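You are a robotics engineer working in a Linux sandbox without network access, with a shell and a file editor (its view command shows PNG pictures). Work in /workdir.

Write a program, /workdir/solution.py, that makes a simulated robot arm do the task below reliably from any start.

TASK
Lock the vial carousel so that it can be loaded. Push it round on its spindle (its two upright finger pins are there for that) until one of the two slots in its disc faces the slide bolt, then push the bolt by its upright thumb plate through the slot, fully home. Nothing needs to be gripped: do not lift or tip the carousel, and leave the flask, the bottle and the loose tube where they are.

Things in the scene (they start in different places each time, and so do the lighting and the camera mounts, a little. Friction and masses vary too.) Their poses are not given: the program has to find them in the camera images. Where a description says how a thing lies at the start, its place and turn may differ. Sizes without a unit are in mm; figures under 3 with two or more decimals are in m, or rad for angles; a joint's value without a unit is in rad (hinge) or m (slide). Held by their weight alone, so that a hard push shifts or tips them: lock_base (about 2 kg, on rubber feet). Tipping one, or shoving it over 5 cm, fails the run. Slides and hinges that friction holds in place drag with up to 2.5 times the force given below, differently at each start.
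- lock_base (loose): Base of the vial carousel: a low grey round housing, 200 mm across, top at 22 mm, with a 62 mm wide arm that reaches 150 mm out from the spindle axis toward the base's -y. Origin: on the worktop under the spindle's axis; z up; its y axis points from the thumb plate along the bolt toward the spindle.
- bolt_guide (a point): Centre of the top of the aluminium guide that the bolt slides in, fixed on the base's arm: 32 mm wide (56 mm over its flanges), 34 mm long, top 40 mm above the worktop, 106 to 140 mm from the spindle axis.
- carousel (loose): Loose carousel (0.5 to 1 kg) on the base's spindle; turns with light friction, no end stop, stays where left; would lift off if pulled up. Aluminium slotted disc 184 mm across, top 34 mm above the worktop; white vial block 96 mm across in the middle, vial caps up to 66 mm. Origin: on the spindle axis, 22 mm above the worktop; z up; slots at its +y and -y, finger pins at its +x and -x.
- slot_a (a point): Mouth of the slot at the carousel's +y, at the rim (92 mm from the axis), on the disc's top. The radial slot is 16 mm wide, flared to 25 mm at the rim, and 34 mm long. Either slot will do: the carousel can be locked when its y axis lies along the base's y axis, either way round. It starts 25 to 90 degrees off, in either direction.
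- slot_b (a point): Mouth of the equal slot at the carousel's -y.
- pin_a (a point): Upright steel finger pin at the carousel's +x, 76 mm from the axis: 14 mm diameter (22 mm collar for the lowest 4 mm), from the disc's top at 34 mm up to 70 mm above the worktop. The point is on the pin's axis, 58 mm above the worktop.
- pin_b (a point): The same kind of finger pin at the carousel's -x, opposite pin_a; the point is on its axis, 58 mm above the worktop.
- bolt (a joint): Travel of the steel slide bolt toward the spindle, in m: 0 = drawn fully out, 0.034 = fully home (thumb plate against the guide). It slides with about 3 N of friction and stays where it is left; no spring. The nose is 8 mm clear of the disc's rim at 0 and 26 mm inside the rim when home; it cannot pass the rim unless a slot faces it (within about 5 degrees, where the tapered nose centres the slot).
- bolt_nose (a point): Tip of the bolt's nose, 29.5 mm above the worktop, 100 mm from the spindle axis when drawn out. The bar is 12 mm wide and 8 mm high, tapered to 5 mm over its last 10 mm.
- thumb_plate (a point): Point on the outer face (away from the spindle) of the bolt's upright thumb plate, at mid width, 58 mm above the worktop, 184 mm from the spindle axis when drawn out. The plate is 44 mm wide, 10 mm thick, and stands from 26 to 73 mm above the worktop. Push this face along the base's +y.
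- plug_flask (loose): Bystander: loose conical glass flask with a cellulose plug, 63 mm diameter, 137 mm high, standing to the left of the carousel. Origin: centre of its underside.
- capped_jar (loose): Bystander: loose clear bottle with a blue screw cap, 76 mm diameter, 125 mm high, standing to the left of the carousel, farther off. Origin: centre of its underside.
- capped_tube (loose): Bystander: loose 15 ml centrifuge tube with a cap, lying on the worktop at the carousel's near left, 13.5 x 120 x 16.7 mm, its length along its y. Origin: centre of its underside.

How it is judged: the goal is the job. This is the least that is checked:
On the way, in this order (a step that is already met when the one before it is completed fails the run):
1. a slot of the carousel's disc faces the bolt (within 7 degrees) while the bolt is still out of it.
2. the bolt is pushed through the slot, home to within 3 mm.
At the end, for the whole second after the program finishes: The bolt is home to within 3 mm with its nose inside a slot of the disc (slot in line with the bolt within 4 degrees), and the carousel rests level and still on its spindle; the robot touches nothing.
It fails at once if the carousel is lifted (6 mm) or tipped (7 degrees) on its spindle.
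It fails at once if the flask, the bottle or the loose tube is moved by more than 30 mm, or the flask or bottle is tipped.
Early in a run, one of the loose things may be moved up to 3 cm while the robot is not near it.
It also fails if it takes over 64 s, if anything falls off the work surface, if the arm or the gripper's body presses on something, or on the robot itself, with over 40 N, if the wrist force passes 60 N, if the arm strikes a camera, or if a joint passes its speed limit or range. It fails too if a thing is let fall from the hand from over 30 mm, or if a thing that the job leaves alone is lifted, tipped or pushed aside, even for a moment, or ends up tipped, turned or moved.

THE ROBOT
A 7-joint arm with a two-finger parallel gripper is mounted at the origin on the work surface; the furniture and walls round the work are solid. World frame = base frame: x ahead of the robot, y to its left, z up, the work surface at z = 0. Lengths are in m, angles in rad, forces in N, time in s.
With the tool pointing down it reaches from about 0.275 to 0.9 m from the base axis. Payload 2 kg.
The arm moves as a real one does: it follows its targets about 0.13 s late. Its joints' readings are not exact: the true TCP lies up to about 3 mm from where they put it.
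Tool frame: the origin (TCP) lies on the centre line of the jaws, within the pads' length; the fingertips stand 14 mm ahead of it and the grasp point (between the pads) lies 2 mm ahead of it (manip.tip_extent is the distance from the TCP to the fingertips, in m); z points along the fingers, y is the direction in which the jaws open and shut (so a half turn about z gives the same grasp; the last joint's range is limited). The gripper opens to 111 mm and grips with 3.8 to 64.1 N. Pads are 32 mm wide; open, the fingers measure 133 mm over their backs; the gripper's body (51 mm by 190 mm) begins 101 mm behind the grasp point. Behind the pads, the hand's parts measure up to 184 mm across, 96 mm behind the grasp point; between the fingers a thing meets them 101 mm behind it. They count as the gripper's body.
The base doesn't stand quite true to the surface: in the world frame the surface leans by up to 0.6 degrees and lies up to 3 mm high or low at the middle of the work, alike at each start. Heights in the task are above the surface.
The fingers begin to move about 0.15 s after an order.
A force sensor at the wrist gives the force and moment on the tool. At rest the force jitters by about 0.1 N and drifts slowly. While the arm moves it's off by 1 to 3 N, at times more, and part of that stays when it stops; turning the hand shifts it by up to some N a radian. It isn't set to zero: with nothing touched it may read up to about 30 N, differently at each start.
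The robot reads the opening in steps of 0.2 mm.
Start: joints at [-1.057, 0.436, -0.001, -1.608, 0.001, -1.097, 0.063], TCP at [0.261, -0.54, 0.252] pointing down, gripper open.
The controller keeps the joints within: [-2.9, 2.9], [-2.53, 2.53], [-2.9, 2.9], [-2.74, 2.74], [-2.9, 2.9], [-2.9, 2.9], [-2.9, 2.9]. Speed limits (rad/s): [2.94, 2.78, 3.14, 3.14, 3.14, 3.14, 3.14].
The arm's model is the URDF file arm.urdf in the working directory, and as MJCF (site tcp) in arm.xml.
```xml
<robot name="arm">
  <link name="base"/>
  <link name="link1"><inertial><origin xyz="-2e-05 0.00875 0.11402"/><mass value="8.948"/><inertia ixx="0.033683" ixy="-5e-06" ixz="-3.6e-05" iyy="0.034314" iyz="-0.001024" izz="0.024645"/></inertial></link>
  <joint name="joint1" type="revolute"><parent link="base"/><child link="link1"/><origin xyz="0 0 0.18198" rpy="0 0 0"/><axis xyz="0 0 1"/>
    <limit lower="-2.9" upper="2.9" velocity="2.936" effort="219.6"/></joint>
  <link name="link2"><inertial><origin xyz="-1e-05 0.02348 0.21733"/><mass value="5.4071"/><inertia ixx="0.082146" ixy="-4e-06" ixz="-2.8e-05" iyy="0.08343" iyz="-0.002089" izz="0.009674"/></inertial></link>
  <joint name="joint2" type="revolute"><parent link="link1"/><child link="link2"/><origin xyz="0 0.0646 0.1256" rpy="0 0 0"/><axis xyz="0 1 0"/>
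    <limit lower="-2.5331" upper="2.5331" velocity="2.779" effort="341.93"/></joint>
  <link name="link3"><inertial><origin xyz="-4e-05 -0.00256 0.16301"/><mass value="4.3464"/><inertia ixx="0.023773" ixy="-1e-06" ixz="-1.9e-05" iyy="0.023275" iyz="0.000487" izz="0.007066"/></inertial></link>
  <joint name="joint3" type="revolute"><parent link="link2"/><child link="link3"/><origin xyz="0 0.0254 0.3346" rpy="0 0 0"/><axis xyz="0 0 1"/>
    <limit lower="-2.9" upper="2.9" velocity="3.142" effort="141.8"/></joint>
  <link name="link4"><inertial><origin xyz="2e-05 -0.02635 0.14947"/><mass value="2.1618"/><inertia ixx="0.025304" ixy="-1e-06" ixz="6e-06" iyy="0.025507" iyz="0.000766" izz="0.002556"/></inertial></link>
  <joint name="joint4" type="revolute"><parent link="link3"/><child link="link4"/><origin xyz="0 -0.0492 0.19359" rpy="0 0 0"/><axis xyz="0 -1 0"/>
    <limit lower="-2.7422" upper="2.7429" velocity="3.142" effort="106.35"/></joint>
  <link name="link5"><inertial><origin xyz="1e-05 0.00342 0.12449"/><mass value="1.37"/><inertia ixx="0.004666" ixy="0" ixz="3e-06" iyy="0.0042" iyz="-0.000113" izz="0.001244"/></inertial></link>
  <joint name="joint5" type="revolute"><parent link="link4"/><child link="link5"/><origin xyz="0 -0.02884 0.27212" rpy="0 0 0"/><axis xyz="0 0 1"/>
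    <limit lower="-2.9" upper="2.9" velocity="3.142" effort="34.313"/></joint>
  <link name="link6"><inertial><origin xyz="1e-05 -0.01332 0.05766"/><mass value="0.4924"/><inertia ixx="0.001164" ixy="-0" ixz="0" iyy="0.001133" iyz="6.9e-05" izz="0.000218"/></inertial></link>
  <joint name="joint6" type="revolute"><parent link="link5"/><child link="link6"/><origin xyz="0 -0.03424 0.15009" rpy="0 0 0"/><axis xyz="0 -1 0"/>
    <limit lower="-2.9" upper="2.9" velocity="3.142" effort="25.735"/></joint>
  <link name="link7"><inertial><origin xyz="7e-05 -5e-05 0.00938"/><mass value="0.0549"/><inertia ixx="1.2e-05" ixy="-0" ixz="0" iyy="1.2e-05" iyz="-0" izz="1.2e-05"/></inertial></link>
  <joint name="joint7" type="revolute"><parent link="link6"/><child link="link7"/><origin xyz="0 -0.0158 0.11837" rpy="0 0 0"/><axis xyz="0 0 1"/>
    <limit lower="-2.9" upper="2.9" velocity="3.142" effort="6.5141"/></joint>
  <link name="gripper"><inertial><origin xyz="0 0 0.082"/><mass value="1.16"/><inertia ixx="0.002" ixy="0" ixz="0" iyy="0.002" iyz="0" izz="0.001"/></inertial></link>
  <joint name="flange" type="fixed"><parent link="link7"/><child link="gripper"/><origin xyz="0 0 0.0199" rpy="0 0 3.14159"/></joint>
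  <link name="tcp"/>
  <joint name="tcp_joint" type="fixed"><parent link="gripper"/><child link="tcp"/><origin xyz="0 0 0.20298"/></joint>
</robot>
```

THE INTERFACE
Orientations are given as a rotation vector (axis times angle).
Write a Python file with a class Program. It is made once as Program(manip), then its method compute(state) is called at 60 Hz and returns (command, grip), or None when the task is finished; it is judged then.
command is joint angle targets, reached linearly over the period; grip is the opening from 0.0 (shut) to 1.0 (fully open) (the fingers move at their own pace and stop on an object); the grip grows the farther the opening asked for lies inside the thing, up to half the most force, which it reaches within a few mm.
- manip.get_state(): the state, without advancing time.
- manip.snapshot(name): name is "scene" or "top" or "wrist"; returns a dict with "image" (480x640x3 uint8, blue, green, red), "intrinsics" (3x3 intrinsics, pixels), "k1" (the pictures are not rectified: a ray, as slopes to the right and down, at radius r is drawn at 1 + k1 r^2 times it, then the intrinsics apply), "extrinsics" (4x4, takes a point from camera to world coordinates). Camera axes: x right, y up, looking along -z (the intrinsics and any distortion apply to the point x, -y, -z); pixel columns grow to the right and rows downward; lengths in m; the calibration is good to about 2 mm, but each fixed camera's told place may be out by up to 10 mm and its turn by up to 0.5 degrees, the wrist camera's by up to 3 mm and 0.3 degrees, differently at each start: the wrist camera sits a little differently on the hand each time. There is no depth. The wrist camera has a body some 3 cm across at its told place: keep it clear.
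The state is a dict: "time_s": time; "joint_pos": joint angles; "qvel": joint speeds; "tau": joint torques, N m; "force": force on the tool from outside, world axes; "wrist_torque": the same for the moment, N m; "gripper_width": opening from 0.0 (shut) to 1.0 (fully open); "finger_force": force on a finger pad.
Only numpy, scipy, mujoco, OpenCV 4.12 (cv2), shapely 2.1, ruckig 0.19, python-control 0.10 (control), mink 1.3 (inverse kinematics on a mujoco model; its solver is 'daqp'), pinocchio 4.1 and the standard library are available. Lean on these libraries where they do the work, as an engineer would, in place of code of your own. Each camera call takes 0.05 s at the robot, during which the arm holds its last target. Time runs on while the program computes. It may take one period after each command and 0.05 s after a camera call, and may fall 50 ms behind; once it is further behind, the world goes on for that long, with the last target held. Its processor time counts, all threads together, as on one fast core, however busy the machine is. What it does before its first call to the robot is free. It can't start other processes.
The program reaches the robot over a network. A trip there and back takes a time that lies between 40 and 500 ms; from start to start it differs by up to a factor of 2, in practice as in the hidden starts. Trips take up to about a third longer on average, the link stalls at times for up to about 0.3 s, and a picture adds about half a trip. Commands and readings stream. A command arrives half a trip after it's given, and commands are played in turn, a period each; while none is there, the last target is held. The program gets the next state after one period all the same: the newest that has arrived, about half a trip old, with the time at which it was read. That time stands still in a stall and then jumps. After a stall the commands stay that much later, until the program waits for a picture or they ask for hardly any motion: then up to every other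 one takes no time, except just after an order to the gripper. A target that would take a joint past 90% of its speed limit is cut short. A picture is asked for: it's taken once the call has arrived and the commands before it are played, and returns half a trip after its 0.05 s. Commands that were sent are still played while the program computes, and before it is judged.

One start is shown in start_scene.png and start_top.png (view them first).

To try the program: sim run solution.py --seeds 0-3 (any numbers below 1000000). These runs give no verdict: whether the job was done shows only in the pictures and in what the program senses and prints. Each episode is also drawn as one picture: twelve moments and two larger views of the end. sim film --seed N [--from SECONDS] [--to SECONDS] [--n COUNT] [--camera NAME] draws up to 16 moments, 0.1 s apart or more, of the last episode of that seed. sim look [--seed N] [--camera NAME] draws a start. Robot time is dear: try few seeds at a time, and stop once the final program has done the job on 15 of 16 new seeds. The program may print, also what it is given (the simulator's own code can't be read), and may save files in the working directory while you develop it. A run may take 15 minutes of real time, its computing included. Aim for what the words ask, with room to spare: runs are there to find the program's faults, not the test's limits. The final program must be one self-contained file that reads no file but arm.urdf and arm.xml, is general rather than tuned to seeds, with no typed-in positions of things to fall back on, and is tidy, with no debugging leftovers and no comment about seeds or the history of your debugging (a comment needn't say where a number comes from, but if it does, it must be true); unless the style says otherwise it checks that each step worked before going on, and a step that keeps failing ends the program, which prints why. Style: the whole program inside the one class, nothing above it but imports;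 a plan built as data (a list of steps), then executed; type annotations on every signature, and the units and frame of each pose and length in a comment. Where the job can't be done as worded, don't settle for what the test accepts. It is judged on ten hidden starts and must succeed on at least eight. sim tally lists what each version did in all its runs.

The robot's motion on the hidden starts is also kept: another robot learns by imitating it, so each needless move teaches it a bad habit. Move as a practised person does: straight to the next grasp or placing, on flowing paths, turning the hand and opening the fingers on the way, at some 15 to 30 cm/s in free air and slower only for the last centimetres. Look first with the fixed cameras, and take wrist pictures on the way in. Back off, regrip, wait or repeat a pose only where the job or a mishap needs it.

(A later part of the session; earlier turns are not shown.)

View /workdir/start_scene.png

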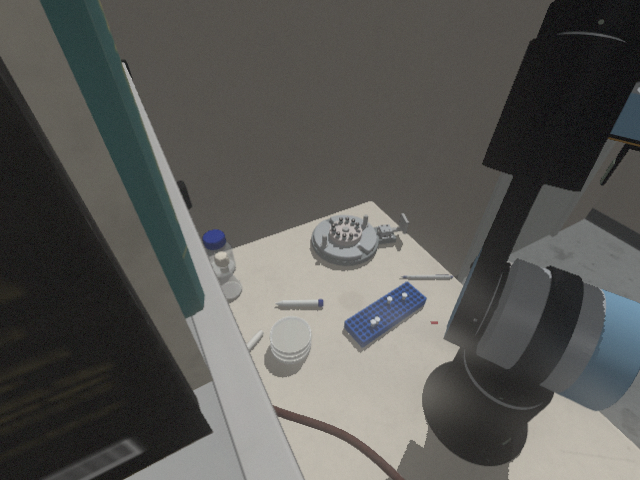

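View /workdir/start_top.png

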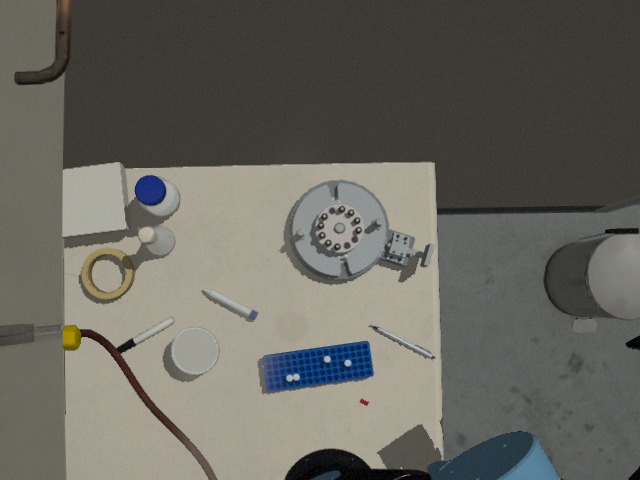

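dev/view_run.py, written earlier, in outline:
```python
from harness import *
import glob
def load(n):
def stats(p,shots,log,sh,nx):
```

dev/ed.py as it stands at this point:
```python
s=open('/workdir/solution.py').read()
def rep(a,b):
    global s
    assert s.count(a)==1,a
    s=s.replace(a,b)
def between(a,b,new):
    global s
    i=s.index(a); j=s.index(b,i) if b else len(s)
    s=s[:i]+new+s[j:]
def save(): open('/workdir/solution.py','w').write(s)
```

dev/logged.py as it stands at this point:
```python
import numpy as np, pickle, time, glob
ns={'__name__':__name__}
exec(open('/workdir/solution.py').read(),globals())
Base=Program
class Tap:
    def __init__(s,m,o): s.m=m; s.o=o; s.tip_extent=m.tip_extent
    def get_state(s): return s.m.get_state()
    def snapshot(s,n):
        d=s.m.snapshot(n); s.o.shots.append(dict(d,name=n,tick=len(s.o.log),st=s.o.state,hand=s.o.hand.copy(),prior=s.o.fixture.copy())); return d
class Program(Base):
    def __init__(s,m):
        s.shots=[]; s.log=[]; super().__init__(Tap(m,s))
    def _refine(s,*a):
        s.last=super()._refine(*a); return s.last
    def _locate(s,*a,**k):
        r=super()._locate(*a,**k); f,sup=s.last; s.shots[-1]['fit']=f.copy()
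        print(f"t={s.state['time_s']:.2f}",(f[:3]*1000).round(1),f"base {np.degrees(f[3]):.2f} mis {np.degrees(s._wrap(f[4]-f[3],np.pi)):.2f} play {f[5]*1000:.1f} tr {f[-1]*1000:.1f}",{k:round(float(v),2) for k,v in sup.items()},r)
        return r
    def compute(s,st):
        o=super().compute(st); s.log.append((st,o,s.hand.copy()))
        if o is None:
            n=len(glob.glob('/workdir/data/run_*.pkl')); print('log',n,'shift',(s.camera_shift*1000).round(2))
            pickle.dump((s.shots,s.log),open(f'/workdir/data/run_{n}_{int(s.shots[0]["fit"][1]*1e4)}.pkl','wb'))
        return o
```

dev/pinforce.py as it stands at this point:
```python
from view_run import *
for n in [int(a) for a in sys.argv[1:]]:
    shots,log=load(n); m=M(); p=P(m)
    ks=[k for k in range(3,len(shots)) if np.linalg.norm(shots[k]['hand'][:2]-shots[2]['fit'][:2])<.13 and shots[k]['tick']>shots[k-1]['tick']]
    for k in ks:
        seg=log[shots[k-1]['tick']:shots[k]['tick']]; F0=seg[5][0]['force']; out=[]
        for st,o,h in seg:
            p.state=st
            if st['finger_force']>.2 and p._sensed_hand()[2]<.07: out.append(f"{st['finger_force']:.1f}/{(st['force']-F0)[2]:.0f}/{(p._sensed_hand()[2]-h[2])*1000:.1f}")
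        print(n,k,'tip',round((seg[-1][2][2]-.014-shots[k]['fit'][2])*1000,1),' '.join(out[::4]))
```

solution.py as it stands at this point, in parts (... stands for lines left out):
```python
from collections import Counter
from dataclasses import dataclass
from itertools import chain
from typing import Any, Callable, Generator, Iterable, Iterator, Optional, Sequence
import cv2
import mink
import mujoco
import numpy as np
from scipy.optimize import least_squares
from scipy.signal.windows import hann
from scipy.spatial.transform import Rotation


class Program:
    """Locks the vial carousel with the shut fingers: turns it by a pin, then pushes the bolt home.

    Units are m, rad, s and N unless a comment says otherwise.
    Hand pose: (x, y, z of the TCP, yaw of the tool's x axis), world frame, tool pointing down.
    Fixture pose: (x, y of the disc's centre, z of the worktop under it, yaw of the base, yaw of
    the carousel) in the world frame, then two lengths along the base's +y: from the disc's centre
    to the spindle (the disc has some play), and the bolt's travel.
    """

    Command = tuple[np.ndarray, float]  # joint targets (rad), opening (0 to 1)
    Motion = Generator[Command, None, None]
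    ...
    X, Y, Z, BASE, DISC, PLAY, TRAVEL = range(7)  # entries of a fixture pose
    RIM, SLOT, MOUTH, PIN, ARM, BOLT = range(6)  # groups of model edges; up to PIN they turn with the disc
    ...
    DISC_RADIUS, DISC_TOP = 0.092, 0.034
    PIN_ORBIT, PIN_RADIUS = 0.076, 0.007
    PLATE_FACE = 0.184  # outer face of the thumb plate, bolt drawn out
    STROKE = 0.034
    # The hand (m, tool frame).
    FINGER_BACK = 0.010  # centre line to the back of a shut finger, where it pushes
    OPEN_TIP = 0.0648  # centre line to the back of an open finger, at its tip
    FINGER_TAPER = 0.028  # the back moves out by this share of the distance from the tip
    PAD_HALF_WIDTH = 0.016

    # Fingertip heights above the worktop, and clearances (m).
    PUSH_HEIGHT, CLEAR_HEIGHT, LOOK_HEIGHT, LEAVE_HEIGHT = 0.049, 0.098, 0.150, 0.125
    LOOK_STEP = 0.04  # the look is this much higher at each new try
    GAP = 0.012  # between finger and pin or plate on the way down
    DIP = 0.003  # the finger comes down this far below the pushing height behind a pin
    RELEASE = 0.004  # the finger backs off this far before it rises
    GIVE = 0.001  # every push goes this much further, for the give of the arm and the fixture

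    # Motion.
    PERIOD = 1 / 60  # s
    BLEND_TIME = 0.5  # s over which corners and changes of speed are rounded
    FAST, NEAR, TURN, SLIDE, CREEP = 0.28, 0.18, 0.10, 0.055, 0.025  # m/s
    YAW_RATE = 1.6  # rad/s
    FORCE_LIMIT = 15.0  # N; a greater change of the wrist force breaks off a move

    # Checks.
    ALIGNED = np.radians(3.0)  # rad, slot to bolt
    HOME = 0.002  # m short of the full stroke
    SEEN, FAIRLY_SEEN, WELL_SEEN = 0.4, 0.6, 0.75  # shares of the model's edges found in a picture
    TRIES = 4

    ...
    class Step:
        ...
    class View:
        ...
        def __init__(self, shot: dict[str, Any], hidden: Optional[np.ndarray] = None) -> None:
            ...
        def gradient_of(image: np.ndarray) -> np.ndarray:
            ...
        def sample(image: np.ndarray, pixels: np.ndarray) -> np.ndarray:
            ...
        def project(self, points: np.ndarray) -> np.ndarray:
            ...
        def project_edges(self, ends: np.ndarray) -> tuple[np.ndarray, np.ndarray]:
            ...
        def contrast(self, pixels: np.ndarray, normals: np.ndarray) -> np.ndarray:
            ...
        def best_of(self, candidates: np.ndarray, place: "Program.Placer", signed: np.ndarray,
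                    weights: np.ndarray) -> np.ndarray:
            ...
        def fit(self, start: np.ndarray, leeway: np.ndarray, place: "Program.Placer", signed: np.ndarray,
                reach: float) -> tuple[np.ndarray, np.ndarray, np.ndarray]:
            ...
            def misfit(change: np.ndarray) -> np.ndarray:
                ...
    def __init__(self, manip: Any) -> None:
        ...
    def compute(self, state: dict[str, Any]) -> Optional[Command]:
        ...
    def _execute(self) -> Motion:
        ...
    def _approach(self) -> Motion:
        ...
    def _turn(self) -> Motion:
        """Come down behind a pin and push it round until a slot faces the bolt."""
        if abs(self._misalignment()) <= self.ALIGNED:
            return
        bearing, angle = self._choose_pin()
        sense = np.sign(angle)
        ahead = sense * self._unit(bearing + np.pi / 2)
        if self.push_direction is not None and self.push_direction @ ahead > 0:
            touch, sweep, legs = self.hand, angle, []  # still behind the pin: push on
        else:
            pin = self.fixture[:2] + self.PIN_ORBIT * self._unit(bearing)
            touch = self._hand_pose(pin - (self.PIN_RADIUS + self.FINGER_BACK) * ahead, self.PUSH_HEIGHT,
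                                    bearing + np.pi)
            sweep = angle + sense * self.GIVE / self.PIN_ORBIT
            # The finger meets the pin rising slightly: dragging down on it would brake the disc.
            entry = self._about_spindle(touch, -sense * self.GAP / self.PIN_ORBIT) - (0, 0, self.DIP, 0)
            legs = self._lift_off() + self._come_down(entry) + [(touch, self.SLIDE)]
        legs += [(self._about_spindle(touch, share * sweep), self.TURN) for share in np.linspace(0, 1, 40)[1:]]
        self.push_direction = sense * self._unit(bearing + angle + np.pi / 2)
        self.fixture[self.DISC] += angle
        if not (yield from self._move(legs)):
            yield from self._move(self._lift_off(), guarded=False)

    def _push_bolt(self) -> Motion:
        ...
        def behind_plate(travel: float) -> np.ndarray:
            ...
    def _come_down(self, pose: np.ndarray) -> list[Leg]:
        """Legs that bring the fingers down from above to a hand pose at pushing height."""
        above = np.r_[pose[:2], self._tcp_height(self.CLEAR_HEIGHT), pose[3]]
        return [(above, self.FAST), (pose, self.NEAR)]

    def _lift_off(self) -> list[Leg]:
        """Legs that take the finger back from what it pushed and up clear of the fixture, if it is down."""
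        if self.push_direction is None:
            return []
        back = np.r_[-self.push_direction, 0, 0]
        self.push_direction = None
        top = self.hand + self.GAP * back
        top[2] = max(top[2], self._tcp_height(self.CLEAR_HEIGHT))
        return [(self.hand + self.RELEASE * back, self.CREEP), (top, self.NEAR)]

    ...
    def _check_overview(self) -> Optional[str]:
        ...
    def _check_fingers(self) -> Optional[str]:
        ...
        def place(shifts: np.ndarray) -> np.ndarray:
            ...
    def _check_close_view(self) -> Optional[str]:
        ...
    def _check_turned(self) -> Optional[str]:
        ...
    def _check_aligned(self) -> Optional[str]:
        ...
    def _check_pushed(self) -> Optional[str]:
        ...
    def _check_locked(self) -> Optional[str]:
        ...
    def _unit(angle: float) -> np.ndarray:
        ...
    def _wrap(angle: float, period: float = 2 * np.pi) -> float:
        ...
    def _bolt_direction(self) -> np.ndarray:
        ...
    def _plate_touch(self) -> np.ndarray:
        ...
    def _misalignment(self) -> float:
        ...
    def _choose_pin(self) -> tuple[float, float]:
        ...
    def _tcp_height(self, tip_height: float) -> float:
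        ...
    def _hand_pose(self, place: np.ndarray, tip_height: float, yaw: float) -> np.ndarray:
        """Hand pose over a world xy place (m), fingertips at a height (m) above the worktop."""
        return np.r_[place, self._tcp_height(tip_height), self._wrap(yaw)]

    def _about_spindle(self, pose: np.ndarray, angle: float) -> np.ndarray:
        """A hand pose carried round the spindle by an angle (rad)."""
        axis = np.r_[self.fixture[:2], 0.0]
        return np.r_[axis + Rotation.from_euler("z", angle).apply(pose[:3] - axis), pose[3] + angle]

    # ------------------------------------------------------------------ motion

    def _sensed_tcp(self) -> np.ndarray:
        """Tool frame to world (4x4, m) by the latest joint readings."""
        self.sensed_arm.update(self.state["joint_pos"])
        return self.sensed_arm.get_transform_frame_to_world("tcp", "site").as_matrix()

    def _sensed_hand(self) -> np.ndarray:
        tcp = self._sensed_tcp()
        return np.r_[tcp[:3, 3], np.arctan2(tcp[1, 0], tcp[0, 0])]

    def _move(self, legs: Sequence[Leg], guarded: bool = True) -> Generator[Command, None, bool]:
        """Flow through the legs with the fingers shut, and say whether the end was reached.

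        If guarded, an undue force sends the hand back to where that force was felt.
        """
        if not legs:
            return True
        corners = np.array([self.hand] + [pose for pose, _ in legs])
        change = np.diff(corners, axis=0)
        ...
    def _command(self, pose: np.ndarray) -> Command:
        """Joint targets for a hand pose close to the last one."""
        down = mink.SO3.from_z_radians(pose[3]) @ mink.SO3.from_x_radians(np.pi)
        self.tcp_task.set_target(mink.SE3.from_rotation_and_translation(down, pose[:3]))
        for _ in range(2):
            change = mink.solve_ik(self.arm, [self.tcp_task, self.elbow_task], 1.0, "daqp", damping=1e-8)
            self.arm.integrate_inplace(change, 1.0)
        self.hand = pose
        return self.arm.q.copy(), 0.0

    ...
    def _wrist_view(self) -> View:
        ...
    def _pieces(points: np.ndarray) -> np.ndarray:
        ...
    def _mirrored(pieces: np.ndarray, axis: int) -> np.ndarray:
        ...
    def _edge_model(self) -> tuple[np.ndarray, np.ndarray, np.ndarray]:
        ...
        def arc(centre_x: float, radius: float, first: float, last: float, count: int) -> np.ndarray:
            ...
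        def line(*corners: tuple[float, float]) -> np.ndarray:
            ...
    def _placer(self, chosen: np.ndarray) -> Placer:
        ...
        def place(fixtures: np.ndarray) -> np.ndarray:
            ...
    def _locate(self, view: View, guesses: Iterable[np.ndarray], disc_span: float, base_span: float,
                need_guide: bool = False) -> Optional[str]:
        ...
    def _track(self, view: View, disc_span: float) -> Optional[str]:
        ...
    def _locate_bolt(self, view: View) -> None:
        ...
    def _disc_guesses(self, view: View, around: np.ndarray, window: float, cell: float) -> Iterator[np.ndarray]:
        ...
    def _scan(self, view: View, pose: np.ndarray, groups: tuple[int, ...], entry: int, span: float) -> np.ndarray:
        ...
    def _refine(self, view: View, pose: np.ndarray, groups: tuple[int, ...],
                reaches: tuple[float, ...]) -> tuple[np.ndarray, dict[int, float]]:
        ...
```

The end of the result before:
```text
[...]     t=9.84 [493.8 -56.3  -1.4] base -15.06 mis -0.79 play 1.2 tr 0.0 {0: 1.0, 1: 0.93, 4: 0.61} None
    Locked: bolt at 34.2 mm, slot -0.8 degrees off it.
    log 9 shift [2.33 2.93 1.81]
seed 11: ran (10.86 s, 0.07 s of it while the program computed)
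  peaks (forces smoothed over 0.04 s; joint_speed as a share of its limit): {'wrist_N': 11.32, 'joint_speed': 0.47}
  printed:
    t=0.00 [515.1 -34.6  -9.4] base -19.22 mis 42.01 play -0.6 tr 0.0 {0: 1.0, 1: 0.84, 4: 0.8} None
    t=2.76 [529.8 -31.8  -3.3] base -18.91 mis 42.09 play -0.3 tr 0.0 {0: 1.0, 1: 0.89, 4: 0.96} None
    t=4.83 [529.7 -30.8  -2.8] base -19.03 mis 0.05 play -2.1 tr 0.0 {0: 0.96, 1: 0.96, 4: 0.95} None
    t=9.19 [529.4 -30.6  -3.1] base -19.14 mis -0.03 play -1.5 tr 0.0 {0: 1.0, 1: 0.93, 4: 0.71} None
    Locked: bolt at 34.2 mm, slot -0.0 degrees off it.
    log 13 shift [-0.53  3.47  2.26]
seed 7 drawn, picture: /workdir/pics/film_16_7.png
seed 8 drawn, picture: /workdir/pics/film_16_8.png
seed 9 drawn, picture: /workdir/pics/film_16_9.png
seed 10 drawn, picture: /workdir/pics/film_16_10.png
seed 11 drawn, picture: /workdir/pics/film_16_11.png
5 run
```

```bash
cd /workdir; python - <<'E'
import sys; sys.path.insert(0,'dev')
from view_run import *
ims=[]
sel=[(0,2),(1,2),(1,4),(11,2),(11,4),(9,4),(0,1),(11,0)]
for n,k in sel:
    shots,log=load(n); sh=shots[k]; v=Program.View(sh); im=np.clip((sh['image']/255.)**.6*255,0,255).astype('u1'); im=cv2.resize(im,None,fx=1.5,fy=1.5)
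    for x,z,c in [(.67,-.003,(0,0,255)),(.68,-.003,(0,255,0)),(.68,-.9,(255,0,0)),(.68,-.8,(255,255,0))]:
        P3=np.c_[np.full(300,x),np.linspace(-1.2,.5,300),np.full(300,z)]; loc=(P3-v.pose[:3,3])@v.pose[:3,:3]; ok=np.hypot(loc[:,0],loc[:,1])<-loc[:,2]*.9
        for q in v.project(P3[ok])*1.5: cv2.circle(im,(int(q[0]),int(q[1])),1,c,-1)
    ims.append(im); print(n,k,sh['extrinsics'][:3,3])
ims.append(ims[0]*0)
cv2.imwrite('m.png',cv2.resize(np.vstack([np.hstack(ims[i:i+3]) for i in range(0,9,3)]),None,fx=.8,fy=.8,interpolation=cv2.INTER_AREA))
E
```

View /workdir/m.png

```text
0 2 [0.5462 0.0988 0.3468]
1 2 [ 0.5006 -0.1107  0.3469]
1 4 [ 0.5186 -0.2559  0.3191]
11 2 [0.5674 0.0416 0.3459]
11 4 [ 0.6094 -0.119   0.3178]
9 4 [ 0.4967 -0.2646  0.3192]
0 1 [ 0.2756 -0.619   0.4347]
11 0 [0.3872 0.0593 1.3906]
```

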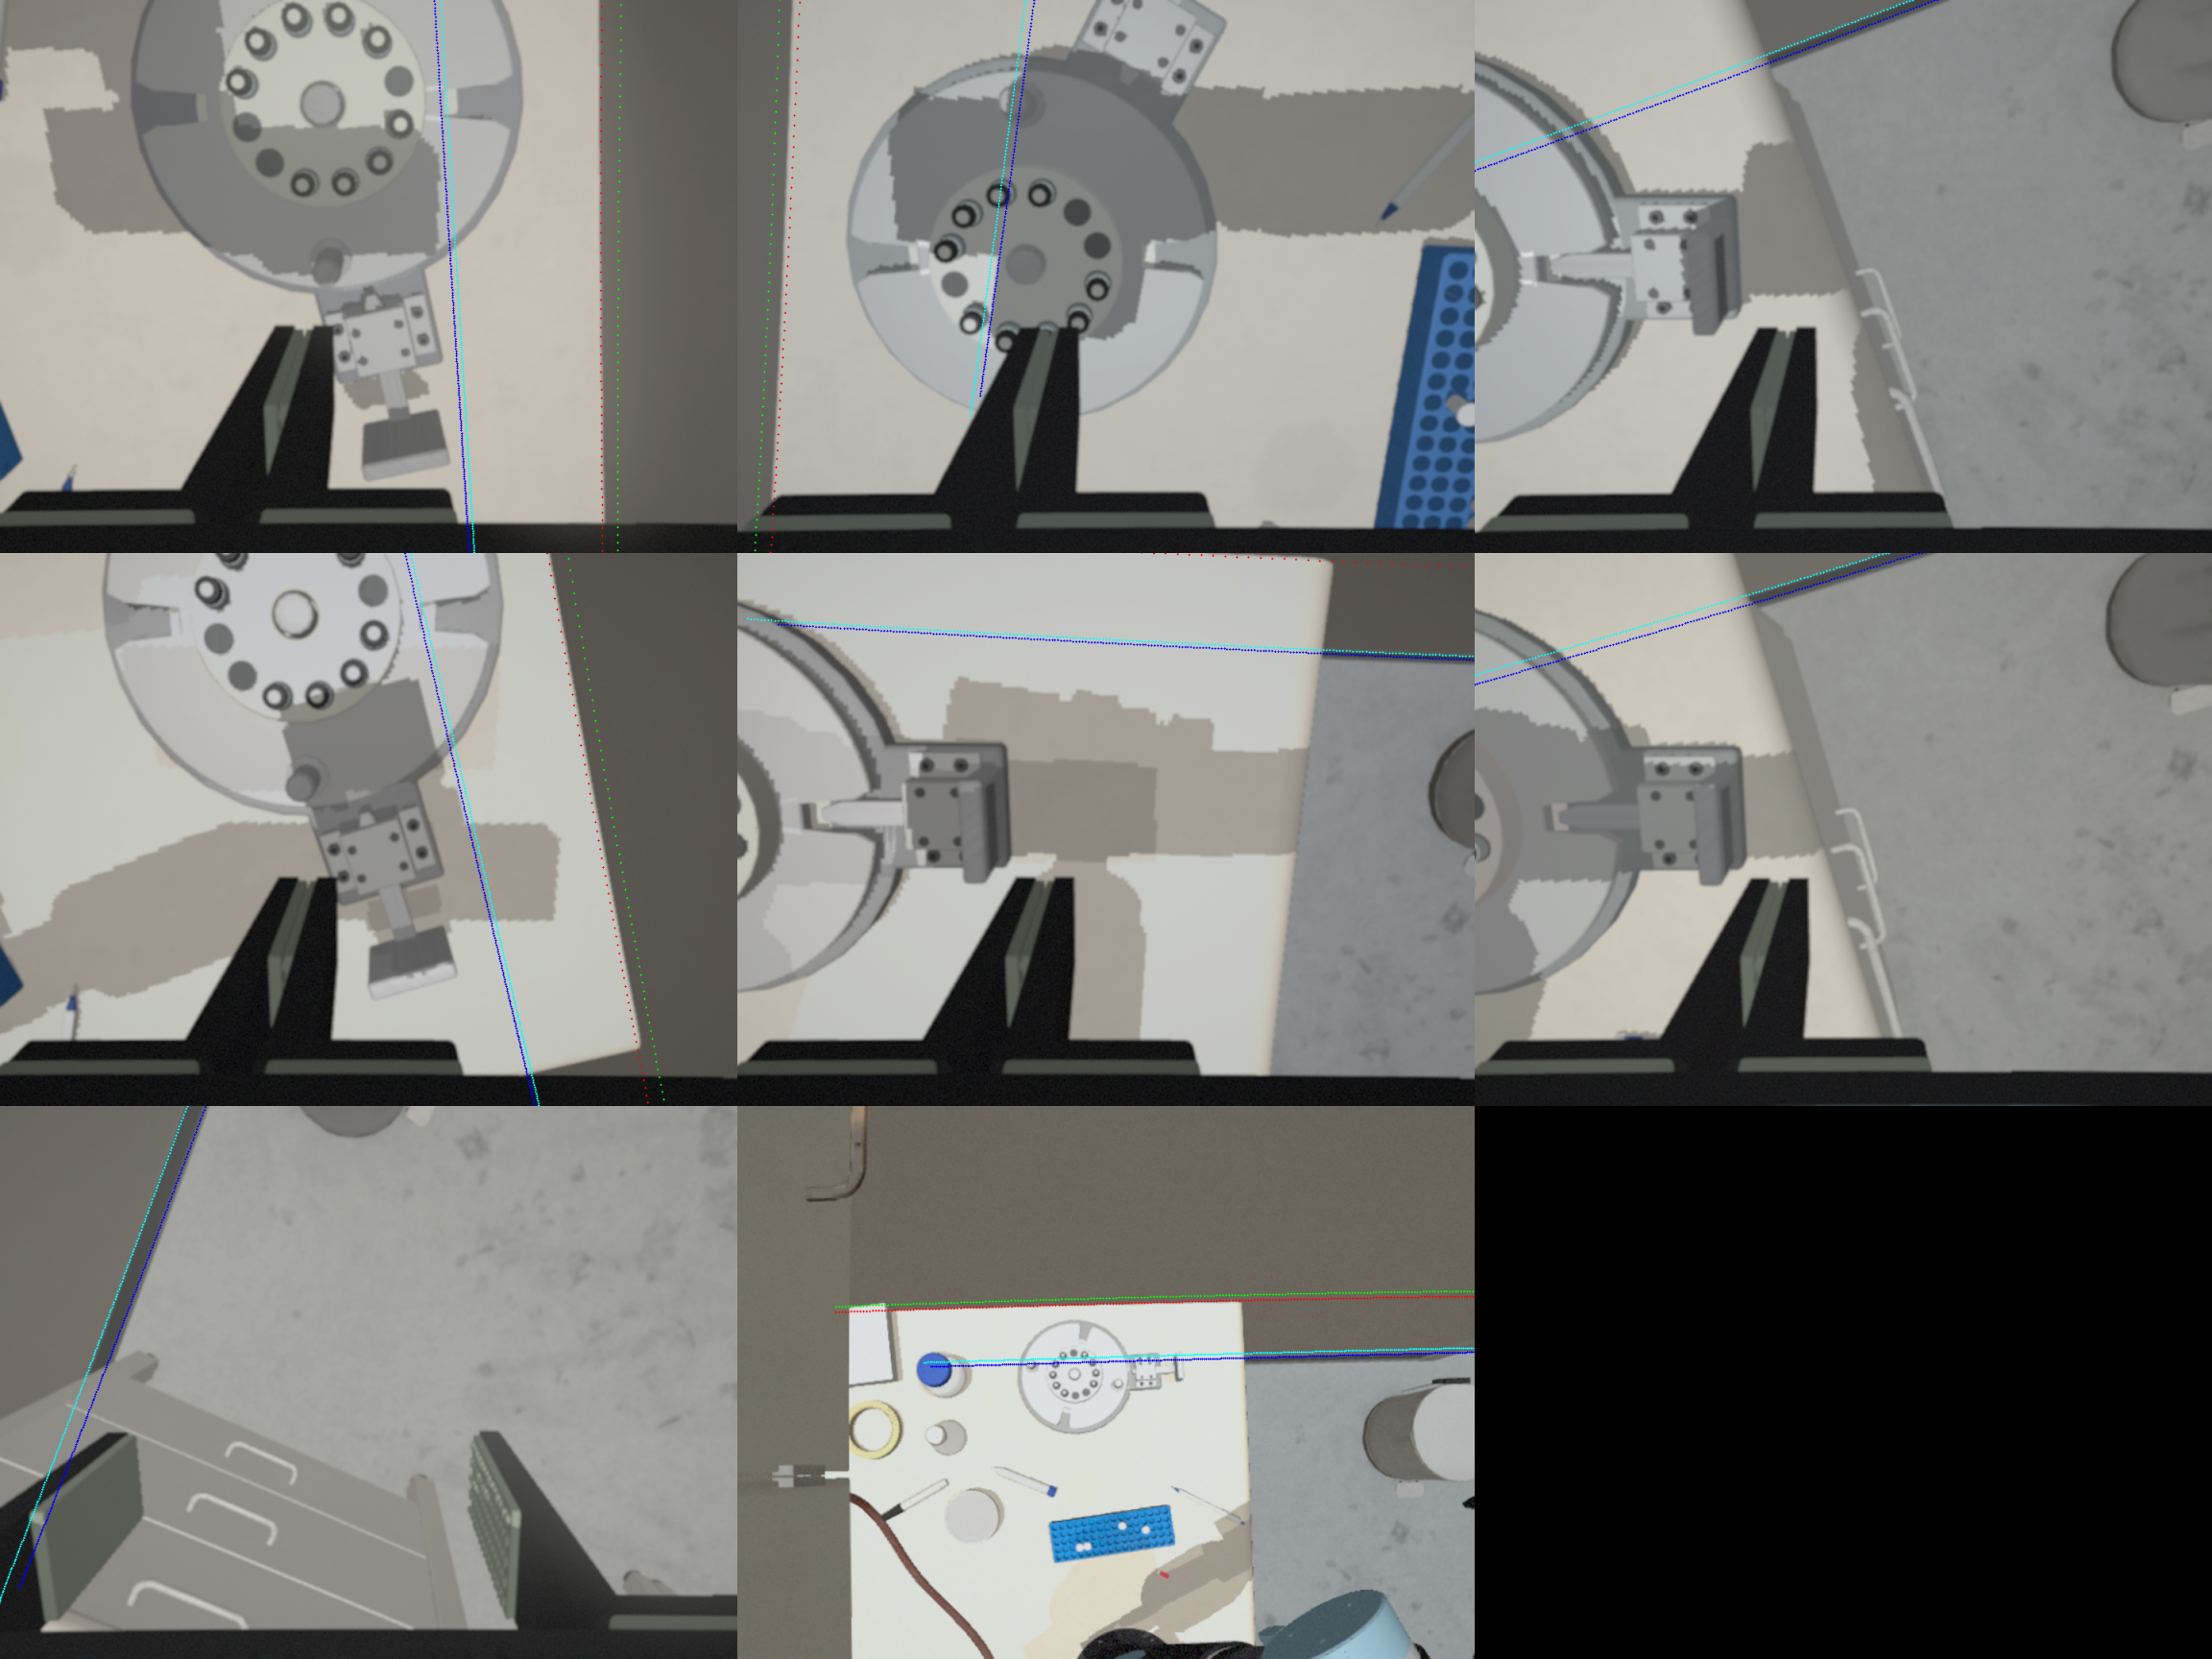

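```bash
cd /workdir; cp solution.py dev/solution_upright.py; cat > dev/edit7.py <<'E'
from ed import *
rep('''    Hand pose: (x, y, z of the TCP, yaw of the tool's x axis), world frame, tool pointing down.
''','''    Hand pose: (x, y, z of the TCP, yaw of the tool's x axis with the tool pointing down, x and y
    of the rotation vector that then leans the tool), world frame.
''')
rep("    YAW_RATE = 1.6  # rad/s\n","    YAW_RATE = 1.6  # rad/s\n    LEAN = np.radians(10)  # rad about the bolt's axis, toward the robot: keeps hand and camera off the wall\n")
rep("            entry = self._about_spindle(touch, -sense * self.GAP / self.PIN_ORBIT) - (0, 0, self.DIP, 0)\n","            entry = self._about_spindle(touch, -sense * self.GAP / self.PIN_ORBIT)\n            entry[2] -= self.DIP\n")
rep("self._tcp_height(self.CLEAR_HEIGHT), pose[3]]","self._tcp_height(self.CLEAR_HEIGHT), pose[3:]]")
rep("back = np.r_[-self.push_direction, 0, 0]","back = np.r_[-self.push_direction, np.zeros(4)]")
rep("self._tcp_height(tip_height), self._wrap(yaw)]","self._tcp_height(tip_height), self._wrap(yaw), -self.LEAN * self._bolt_direction()]")
rep('''"""A hand pose carried round the spindle by an angle (rad)."""''','''"""A hand pose carried round the spindle by an angle (rad), its lean unchanged."""''')
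rep("pose[3] + angle]","pose[3] + angle, pose[4:]]")
between("    def _sensed_hand","    def _move",'''    def _sensed_hand(self) -> np.ndarray:
        """Hand pose by the latest joint readings."""
        tcp = self._sensed_tcp()
        lean, _ = Rotation.align_vectors(tcp[:3, 2], (0.0, 0.0, -1.0))
        heading = lean.inv().apply(tcp[:3, 0])
        return np.r_[tcp[:3, 3], np.arctan2(heading[1], heading[0]), lean.as_rotvec()[:2]]

''')
rep('''        self.tcp_task.set_target(mink.SE3.from_rotation_and_translation(down, pose[:3]))
''','''        lean = mink.SO3.exp(np.r_[pose[4:], 0.0])
        self.tcp_task.set_target(mink.SE3.from_rotation_and_translation(lean @ down, pose[:3]))
''')
save()
E
python dev/edit7.py
cat > dev/dry.py <<'E'
from view_run import *
from scipy.spatial.transform import Rotation as R
import itertools
m=M()
def T(h): return (R.from_rotvec(np.r_[h[4:],0])*R.from_euler('z',h[3])*R.from_euler('x',np.pi)).as_matrix()
g=lambda *a: np.array(list(itertools.product(*a)))
FIN=g(np.linspace(-.016,.016,9),np.linspace(-.0105,.0105,5),np.linspace(-.03,.014,12)); BODY=g([-.0255,.0255],[-.095,.095],[-.094,-.18]); CAM=np.array([[.0775,.021,-.1826]])
pts=lambda H,X: np.concatenate([h[:3]+X@T(h).T for h in H])
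for base,mis in [(-20,-70.1),(-20,88),(-20,-88),(9,80.9),(9,88),(0,89.9),(0,-89.9),(0,25),(0,-25)]:
    p=P(m); p.fixture=np.r_[.545,.0,0,np.radians(base),np.radians(base+mis),0,0]; f0=p.fixture.copy(); H=[]; Q=[]; marks=[]
    for act in (p._approach,p._turn,p._push_bolt):
        for q,_ in act(): H.append(p.hand); Q.append(q)
        marks.append(len(H))
    H=np.array(H); Q=np.array(Q); v=np.linalg.norm(np.diff(H[:,:3],axis=0),axis=1)*60
    p.state=dict(p.state,joint_pos=Q[marks[0]]); assert np.abs(p._sensed_hand()-H[marks[0]]).max()<2e-3,p._sensed_hand()-H[marks[0]]
    def cyl(X,c,r,top): return np.hypot(np.maximum(np.linalg.norm(X[:,:2]-c,axis=1)-r,0),np.maximum(X[:,2]-top,0)).min()*1000
    pin=lambda X,a:min(cyl(X,f0[:2]+s*.076*p._unit(a),.007,.07) for s in (1,-1))
    t=H[marks[0]:marks[1]]; b=H[marks[1]:]; hi=np.argmax(b[:,2]>.08); dn=hi+np.argmax(b[hi:,2]<.072)
    X=R.from_euler('z',-f0[3]).apply(pts(b[:dn],FIN)-np.r_[f0[:2],0]); plate=np.linalg.norm(np.maximum(np.abs(X-(0,-.179,.05))-(.022,.005,.023),0),axis=1).min()*1000
    print(base,mis,'T',np.array(marks)/60,'v %.2f qd %.2f'%(v.max(),np.abs(np.diff(Q,axis=0)).max()*60),'pin-in %.1f out %.1f block %.1f plate %.1f tipz %.1f bodyz %.0f'%(pin(pts(t[:np.argmax(t[:,2]<.069)],FIN),f0[4]),pin(pts(b[hi:],FIN),f0[3]),cyl(pts(H,FIN),f0[:2],.048,.066),plate,pts(H,FIN)[:,2].min()*1000,pts(H,BODY)[:,2].min()*1000),'x body %.3f cam %.3f'%(pts(H,BODY)[:,0].max(),pts(H,CAM)[:,0].max()+.015),'q',Q.min(0).round(1),Q.max(0).round(1))
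E
python dev/dry.py
```

```text
-20 -70.1 T [2.3667 5.1333 9.0667] v 0.28 qd 1.69 pin-in 9.9 out 5.5 block 9.7 plate 10.5 tipz 45.5 bodyz 138 x body 0.654 cam 0.568 q [-1.1  0.3 -0.  -2.3 -0.3 -1.1 -1.7] [ 0.2  0.6  0.  -1.6  0.  -0.3  0.8]
-20 88 T [2.35   4.8    8.7333] v 0.28 qd 1.69 pin-in 10.1 out 5.5 block 9.7 plate 10.5 tipz 45.9 bodyz 138 x body 0.626 cam 0.567 q [-1.1  0.3 -0.  -2.3 -0.3 -1.1 -1.3] [ 0.2  0.5  0.  -1.6  0.  -0.3  0.8]
-20 -88 T [2.35   4.85   8.7833] v 0.28 qd 1.69 pin-in 10.2 out 5.5 block 9.7 plate 10.5 tipz 45.9 bodyz 138 x body 0.631 cam 0.568 q [-1.1  0.3 -0.  -2.3 -0.3 -1.1 -1.3] [ 0.2  0.5  0.  -1.6  0.  -0.3  0.8]
9 80.9 T [2.4    4.75   8.6833] v 0.28 qd 1.52 pin-in 10.2 out 5.5 block 9.8 plate 10.5 tipz 45.9 bodyz 138 x body 0.654 cam 0.639 q [-1.1  0.3 -0.  -2.2  0.  -1.1 -1.9] [ 0.   0.6  0.  -1.6  0.2 -0.3  0.1]
9 88 T [2.7333 5.3167 9.4333] v 0.28 qd 1.64 pin-in 10.2 out 5.4 block 9.7 plate 10.2 tipz 45.9 bodyz 138 x body 0.643 cam 0.639 q [-1.1  0.3 -0.  -2.3 -0.  -1.1 -0.6] [ 0.2  0.6  0.  -1.6  0.2 -0.3  1.8]
0 89.9 T [2.3833 4.8667 8.8   ] v 0.28 qd 1.63 pin-in 10.1 out 5.5 block 9.7 plate 10.5 tipz 45.9 bodyz 138 x body 0.653 cam 0.605 q [-1.1  0.3 -0.  -2.3 -0.  -1.1 -1.8] [ 0.1  0.6  0.  -1.6  0.1 -0.3  0.1]
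0 -89.9 T [2.7167 5.2667 9.3833] v 0.28 qd 1.56 pin-in 10.3 out 5.4 block 9.7 plate 10.2 tipz 45.9 bodyz 138 x body 0.653 cam 0.605 q [-1.1  0.2 -0.  -2.3 -0.1 -1.1 -0.4] [ 0.2  0.6  0.  -1.6  0.1 -0.2  2. ]
0 25 T [2.4    3.95   7.8833] v 0.28 qd 1.60 pin-in 10.4 out 5.5 block 9.8 plate 10.5 tipz 44.9 bodyz 143 x body 0.554 cam 0.605 q [-1.1  0.2 -0.  -2.3 -0.  -1.1 -0.7] [ 0.1  0.6  0.  -1.6  0.1 -0.3  0.1]
0 -25 T [2.55   4.25   8.3667] v 0.28 qd 1.54 pin-in 10.3 out 5.4 block 9.8 plate 10.2 tipz 44.9 bodyz 143 x body 0.554 cam 0.605 q [-1.1  0.2 -0.  -2.3 -0.1 -1.1 -0.4] [ 0.2  0.6  0.  -1.6  0.1 -0.2  0.9]
```

```bash
cd /workdir; sed -i 's/LEAN = np.radians(10)/LEAN = np.radians(8)/; s/= 0.049, 0.098, 0.150, 0.125/= 0.052, 0.098, 0.150, 0.125/' solution.py; sed -i 's/<\.069/<.072/; s/b\[hi:,2\]<.072/b[hi:,2]<.075/' dev/dry.py; python dev/dry.py | cut -c1-150; sed -i 's/<\.068/<.071/g' dev/robust.py dev/view_run.py; sed -i 's/<\.07:/<.073:/' dev/pinforce.py; sim run dev/logged.py --seeds 102-105;  OMP_NUM_THREADS=1 python dev/robust.py 4 8 9 10 11 12 13 14 15 16 17| grep -v top; python dev/pinforce.py 8 9 10 11 12 13 14 15 16 17
```

```text
-20 -70.1 T [2.3667 5.1167 9.    ] v 0.28 qd 1.62 pin-in 10.3 out 5.2 block 10.1 plate 10.5 tipz 48.9 bodyz 145 x body 0.658 cam 0.574 q [-1.1  0.3 -0
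-20 88 T [2.35   4.7833 8.6667] v 0.28 qd 1.62 pin-in 10.6 out 5.2 block 10.1 plate 10.5 tipz 49.5 bodyz 145 x body 0.629 cam 0.573 q [-1.1  0.3 -0.  
-20 -88 T [2.35   4.8333 8.7167] v 0.28 qd 1.62 pin-in 10.7 out 5.2 block 10.1 plate 10.5 tipz 49.5 bodyz 145 x body 0.634 cam 0.574 q [-1.1  0.3 -0. 
9 80.9 T [2.4    4.7333 8.6167] v 0.28 qd 1.50 pin-in 10.8 out 5.2 block 10.1 plate 10.5 tipz 49.5 bodyz 145 x body 0.657 cam 0.646 q [-1.1  0.3 -0.  
9 88 T [2.7333 5.3    9.3667] v 0.28 qd 1.58 pin-in 10.8 out 5.1 block 10.1 plate 10.2 tipz 49.5 bodyz 145 x body 0.646 cam 0.646 q [-1.1  0.3 -0.  -2
0 89.9 T [2.3833 4.85   8.7333] v 0.28 qd 1.57 pin-in 10.7 out 5.2 block 10.1 plate 10.5 tipz 49.5 bodyz 145 x body 0.657 cam 0.611 q [-1.1  0.3 -0.  
0 -89.9 T [2.7167 5.25   9.3167] v 0.28 qd 1.52 pin-in 10.8 out 5.1 block 10.1 plate 10.2 tipz 49.5 bodyz 145 x body 0.657 cam 0.611 q [-1.1  0.3 -0. 
0 25 T [2.4    3.9333 7.8167] v 0.28 qd 1.54 pin-in 10.6 out 5.2 block 10.1 plate 10.5 tipz 48.5 bodyz 149 x body 0.557 cam 0.611 q [-1.1  0.3 -0.  -2
0 -25 T [2.55   4.2333 8.3   ] v 0.28 qd 1.50 pin-in 10.5 out 5.1 block 10.1 plate 10.2 tipz 48.5 bodyz 149 x body 0.557 cam 0.611 q [-1.1  0.2 -0.  -
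seed 102: ran (11.77 s, 0.1 s of it while the program computed)
  peaks (forces smoothed over 0.04 s; joint_speed as a share of its limit): {'wrist_N': 11.34, 'joint_speed': 0.51}
  printed:
    t=0.00 [534.9 -43.6  -8.9] base -11.53 mis -81.56 play -1.8 tr 0.0 {0: 1.0, 1: 0.98, 4: 0.71} None
    t=2.87 [525.5 -47.2  -4.7] base -11.13 mis -81.56 play -0.9 tr 0.0 {0: 0.92, 1: 0.88, 4: 0.75} None
    t=5.77 [525.8 -46.4  -4.3] base -10.82 mis -0.44 play -2.2 tr 0.0 {0: 0.89, 1: 0.89, 4: 0.93} None
    t=10.05 [525.1 -46.4  -4.4] base -10.82 mis -0.50 play -1.6 tr 0.0 {0: 1.0, 1: 0.93, 4: 0.86} None
    Locked: bolt at 34.3 mm, slot -0.5 degrees off it.
    log 15 shift [ 0.71 -0.15  2.05]
seed 103: ran (12.04 s, 0.12 s of it while the program computed)
  peaks (forces smoothed over 0.04 s; joint_speed as a share of its limit): {'wrist_N': 5.51, 'joint_speed': 0.5}
  printed:
    t=0.00 [545.6 -48.3 -20.1] base 4.29 mis -68.72 play -1.8 tr 0.0 {0: 0.96, 1: 1.0, 4: 0.75} None
    t=3.12 [544.9 -63.4  -4.3] base 4.79 mis -69.02 play -1.1 tr 0.0 {0: 0.97, 1: 0.95, 4: 0.81} None
    t=5.84 [545.2 -64.9  -3.4] base 4.94 mis -1.10 play 0.4 tr 0.0 {0: 0.97, 1: 0.93, 4: 0.98} None
    t=10.36 [544.3 -64.7  -5.3] base 4.83 mis -0.26 play 1.0 tr 0.0 {0: 1.0, 1: 0.96, 4: 0.68} None
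    Locked: bolt at 34.3 mm, slot -0.2 degrees off it.
    log 16 shift [-0.9   2.53  0.7 ]
seed 104: ran (11.13 s, 0.12 s of it while the program computed)
  peaks (forces smoothed over 0.04 s; joint_speed as a share of its limit): {'wrist_N': 12.19, 'joint_speed': 0.52}
  printed:
    t=0.00 [521.5 -18.8 -21.4] base -16.75 mis 79.15 play -1.7 tr 0.0 {0: 0.98, 1: 0.98, 4: 0.72} None
    t=2.80 [532.1 -19.   -3.7] base -16.09 mis 78.78 play -0.7 tr 0.0 {0: 0.97, 1: 0.91, 4: 0.8} None
    t=5.39 [532.1 -17.8  -3.4] base -15.83 mis -0.62 play -2.6 tr 0.0 {0: 0.81, 1: 0.85, 4: 0.93} None
    t=9.51 [531.5 -19.   -2.6] base -15.89 mis -0.51 play -1.5 tr 0.0 {0: 0.97, 1: 0.93, 4: 0.83} None
    Locked: bolt at 34.6 mm, slot -0.5 degrees off it.
    log 14 shift [ 1.05  2.83 -0.12]
seed 105: ran (13.7 s, 0.11 s of it while the program computed)
  peaks (forces smoothed over 0.04 s; joint_speed as a share of its limit): {'wrist_N': 12.61, 'joint_speed': 0.57}
  printed:
    t=0.00 [547.1  23.  -19. ] base -6.23 mis -84.72 play -2.1 tr 0.0 {0: 1.0, 1: 1.0, 4: 0.79} None
    t=3.01 [537.1  11.5  -3.9] base -4.84 mis -84.84 play -1.2 tr 0.0 {0: 0.94, 1: 0.77, 4: 0.96} None
    t=7.53 [538.4  10.2  -2.8] base -4.64 mis -1.03 play 0.5 tr 0.0 {0: 1.0, 1: 0.79, 4: 0.94} None
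    t=11.86 [537.   10.3  -3.5] base -4.67 mis -0.72 play 1.1 tr 0.0 {0: 1.0, 1: 0.96, 4: 0.76} None
    Locked: bolt at 34.2 mm, slot -0.7 degrees off it.
    log 17 shift [-2.29  1.08  0.39]
seed 102 drawn, picture: /workdir/pics/film_20_102.png
seed 103 drawn, picture: /workdir/pics/film_20_103.png
seed 104 drawn, picture: /workdir/pics/film_20_104.png
seed 105 drawn, picture: /workdir/pics/film_20_105.png
4 run
  look [533.4  34.8  -3.7] base -17.16 mis 47.77 play -1.4 [0.92] {0: 0.95, 1: 0.88, 4: 0.92}  0.11s  | worst [0. 0. 0.] fails 0
  aligned [533.9  35.4  -3.3] base -16.96 mis -0.19 play -2.5 [0.81] {0: 0.72, 1: 0.76, 4: 0.95}  0.06s  | worst [0. 0. 0.] fails 0
  final [533.1  35.9  -4.7] base -17.16 mis -0.40 play -1.6 [0.81] {0: 0.97, 1: 0.82, 4: 0.65} (np.float64(33.9), 0.77) 0.09s  | worst [0.  0.1 0. ] fails 0
  look [494.2 -55.7  -4. ] base -15.34 mis -45.75 play -0.9 [0.94] {0: 0.93, 1: 0.98, 4: 0.92}  0.11s  | worst [0. 0. 0.] fails 0
  aligned [493.9 -56.7  -3.6] base -15.54 mis -0.82 play 0.4 [0.86] {0: 0.85, 1: 0.89, 4: 0.83}  0.07s  | worst [0. 0. 0.] fails 0
  final [493.8 -56.4  -1.2] base -15.03 mis -0.80 play 1.2 [0.8] {0: 0.97, 1: 0.93, 4: 0.51} (np.float64(34.1), 0.79) 0.08s  | worst [0.2 0.6 0.1] fails 0
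  look [513.3 118.2  -5.2] base -13.08 mis -48.47 play -1.3 [0.84] {0: 0.8, 1: 0.86, 4: 0.85}  0.10s  | worst [0. 0. 0.] fails 0
  aligned [513.6 116.7  -4.1] base -13.09 mis -1.19 play 0.5 [0.88] {0: 0.86, 1: 0.77, 4: 1.0}  0.06s  | worst [0. 0. 0.] fails 0
  final [512.4 117.1  -6.2] base -13.22 mis -0.66 play 1.2 [0.82] {0: 1.0, 1: 0.86, 4: 0.6} (np.float64(33.8), 0.79) 0.08s  | worst [0.  0.1 0. ] fails 0
  look [541.8  79.7  -6.4] base 2.82 mis 73.46 play -0.9 [0.92] {0: 0.98, 1: 0.96, 4: 0.83}  0.11s  | worst [0.  0.1 0. ] fails 0
  aligned [541.1  80.4  -5.1] base 2.91 mis -0.73 play -2.3 [0.97] {0: 0.96, 1: 0.98, 4: 0.98}  0.07s  | worst [0.  0.1 0. ] fails 0
  final [540.8  80.6  -8.1] base 2.93 mis -1.06 play -1.3 [0.78] {0: 0.95, 1: 0.79, 4: 0.61} (np.float64(34.0), 0.77) 0.09s  | worst [0.1 0.2 0. ] fails 0
  look [503.8  36.1  -3.9] base 2.57 mis -35.86 play -1.2 [0.93] {0: 0.92, 1: 0.98, 4: 0.9}  0.11s  | worst [0. 0. 0.] fails 0
  aligned [503.7  35.   -2.6] base 2.62 mis -0.54 play 0.5 [0.94] {0: 0.95, 1: 0.88, 4: 0.99}  0.06s  | worst [0. 0. 0.] fails 0
  final [503.1  34.7  -4.6] base 2.47 mis -0.21 play 1.1 [0.9] {0: 1.0, 1: 1.0, 4: 0.7} (np.float64(34.2), 0.85) 0.08s  | worst [0. 0. 0.] fails 0
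  look [529.8 -31.8  -3.3] base -18.91 mis 42.09 play -0.3 [0.95] {0: 1.0, 1: 0.89, 4: 0.96}  0.10s  | worst [0.  0.1 0. ] fails 0
  aligned [529.7 -30.8  -2.8] base -19.03 mis 0.05 play -2.1 [0.96] {0: 0.96, 1: 0.96, 4: 0.95}  0.06s  | worst [0. 0. 0.] fails 0
  final [529.4 -30.5  -3.5] base -19.17 mis -0.03 play -1.5 [0.88] {0: 1.0, 1: 0.93, 4: 0.7} (np.float64(34.2), 0.73) 0.08s  | worst [0.  0.1 0. ] fails 0
  look [532.1 -19.   -3.7] base -16.09 mis 78.78 play -0.7 [0.89] {0: 0.97, 1: 0.91, 4: 0.8}  0.10s  | worst [0. 0. 0.] fails 0
  aligned [532.1 -17.8  -3.4] base -15.83 mis -0.62 play -2.6 [0.86] {0: 0.81, 1: 0.85, 4: 0.93}  0.07s  | worst [0.  0.1 0. ] fails 0
  final [531.6 -18.9  -3. ] base -15.92 mis -0.54 play -1.6 [0.91] {0: 0.97, 1: 0.93, 4: 0.84} (np.float64(34.6), 0.8) 0.08s  | worst [0.  0.1 0. ] fails 0
  look [525.5 -47.2  -4.7] base -11.13 mis -81.56 play -0.9 [0.85] {0: 0.92, 1: 0.88, 4: 0.75}  0.10s  | worst [0. 0. 0.] fails 0
  aligned [525.8 -46.4  -4.3] base -10.82 mis -0.44 play -2.2 [0.9] {0: 0.89, 1: 0.89, 4: 0.93}  0.06s  | worst [0. 0. 0.] fails 0
  final [525.1 -46.2  -4.9] base -10.83 mis -0.52 play -1.6 [0.93] {0: 1.0, 1: 0.93, 4: 0.85} (np.float64(34.3), 0.92) 0.08s  | worst [0. 0. 0.] fails 0
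  look [544.9 -63.4  -4.3] base 4.79 mis -69.02 play -1.1 [0.91] {0: 0.97, 1: 0.95, 4: 0.81}  0.10s  | worst [0.  0.1 0.1] fails 0
  aligned [545.2 -64.9  -3.4] base 4.94 mis -1.10 play 0.4 [0.96] {0: 0.97, 1: 0.93, 4: 0.98}  0.06s  | worst [0. 0. 0.] fails 0
  final [544.3 -64.8  -5.2] base 4.81 mis -0.21 play 1.0 [0.87] {0: 1.0, 1: 0.93, 4: 0.68} (np.float64(34.3), 0.71) 0.08s  | worst [0.7 2.5 0.2] fails 0
  look [537.1  11.5  -3.9] base -4.84 mis -84.84 play -1.2 [0.89] {0: 0.94, 1: 0.77, 4: 0.96}  0.10s  | worst [0. 0. 0.] fails 0
  aligned [538.4  10.2  -2.8] base -4.65 mis -1.03 play 0.5 [0.91] {0: 1.0, 1: 0.79, 4: 0.94}  0.06s  | worst [0.  0.1 0.1] fails 0
  final [537.   10.3  -3.6] base -4.66 mis -0.70 play 1.1 [0.9] {0: 1.0, 1: 0.96, 4: 0.74} (np.float64(34.2), 0.9) 0.08s  | worst [0.  0.1 0. ] fails 0
8 3 tip 48.7 1.1/-1/-0.4 1.7/-0/-0.3 2.3/-3/0.3 1.8/-2/0.7 1.7/-3/0.8 1.7/-4/0.9 1.7/-4/0.9 1.6/-4/0.8
9 3 tip 48.6 2.0/-1/-2.4 2.0/-3/-1.6 1.8/-4/-0.9 1.7/-3/-0.6 1.6/-2/-0.6 1.6/-2/-0.6 1.6/-2/-0.6 1.6/-2/-0.6 1.3/-2/-0.3 1.1/-2/-0.4
10 3 tip 47.9 0.3/-0/-2.2 0.7/-1/-1.5 1.2/-2/-0.8 1.1/-2/-0.4 1.0/-3/-0.2 1.1/-2/-0.2 1.1/-1/-0.1 1.1/-1/-0.1 1.1/-2/-0.1 1.0/-2/-0.0
11 3 tip 47.6 0.8/-0/-2.9 1.0/-2/-2.2 1.0/-2/-1.5 1.0/-1/-1.2 1.1/-2/-1.0 1.1/-2/-1.0 1.1/-3/-1.0 1.1/-3/-1.0 1.0/-3/-1.0 1.0/-2/-1.0 1.0/-3/-1.0 1.0/-3/-0.9 1.0/-2/-0.9 1.0/-2/-0.9 1.0/-2/-0.9
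12 3 tip 47.7 1.9/-1/-2.2 2.6/-2/-1.6 2.6/-2/-1.0 2.1/-1/-0.7 2.0/-2/-0.6 2.0/-2/-0.6 1.8/-2/-0.6 1.6/-2/-0.6
13 3 tip 48.5 1.3/0/-1.0 1.3/-2/-0.5 1.4/-3/-0.1 1.2/-2/0.2 1.2/-2/0.3 1.2/-2/0.4
14 3 tip 51.7 1.1/-1/-3.5 1.3/-3/-2.7 1.3/-3/-2.0 1.2/-3/-1.6 1.1/-2/-1.5 1.1/-2/-1.4 1.1/-2/-1.4 1.1/-2/-1.4 1.1/-2/-1.4 1.1/-2/-1.4 1.1/-2/-1.4 1.1/-3/-1.4 1.1/-2/-1.4 1.1/-3/-1.5 1.1/-3/-1.5 1.1/-3/-1.5 1.1/-3/-1.5
15 3 tip 51.6 1.3/-1/-2.1 1.0/-1/-1.4 1.1/-3/-1.0 1.0/-2/-0.6 1.0/-3/-0.6 1.0/-1/-0.5 1.1/-2/-0.5 1.0/-2/-0.4 1.0/-2/-0.4 1.0/-1/-0.4 1.0/-1/-0.4 1.0/-2/-0.4 1.0/-2/-0.4 1.0/-2/-0.4 1.0/-1/-0.4 1.0/-2/-0.4 1.1/-2/-0.4 1.1/-1/-0.4 1.1/-1/-0.4
16 3 tip 51.2 0.9/-1/-2.7 1.3/-2/-1.8 1.1/-1/-0.9 1.0/-1/-0.6 1.0/-1/-0.5 1.0/-2/-0.4 1.0/-2/-0.5 1.0/-1/-0.5 1.0/-2/-0.5 1.0/-2/-0.5 1.0/-2/-0.5 1.0/-2/-0.5 1.0/-2/-0.5 1.0/-2/-0.5
17 3 tip 50.8 1.0/-1/-2.8 1.4/-2/-2.1 1.5/-1/-1.4 1.4/-2/-0.8 1.4/-2/-0.6 1.3/-1/-0.5 1.3/-1/-0.4 1.3/-2/-0.4 1.4/-2/-0.4 1.4/-2/-0.3 1.4/-2/-0.2 1.3/-2/-0.2 1.4/-2/-0.2 1.4/-2/-0.3 1.4/-2/-0.3 1.4/-3/-0.2 1.4/-2/-0.2 1.3/-2/-0.2
```

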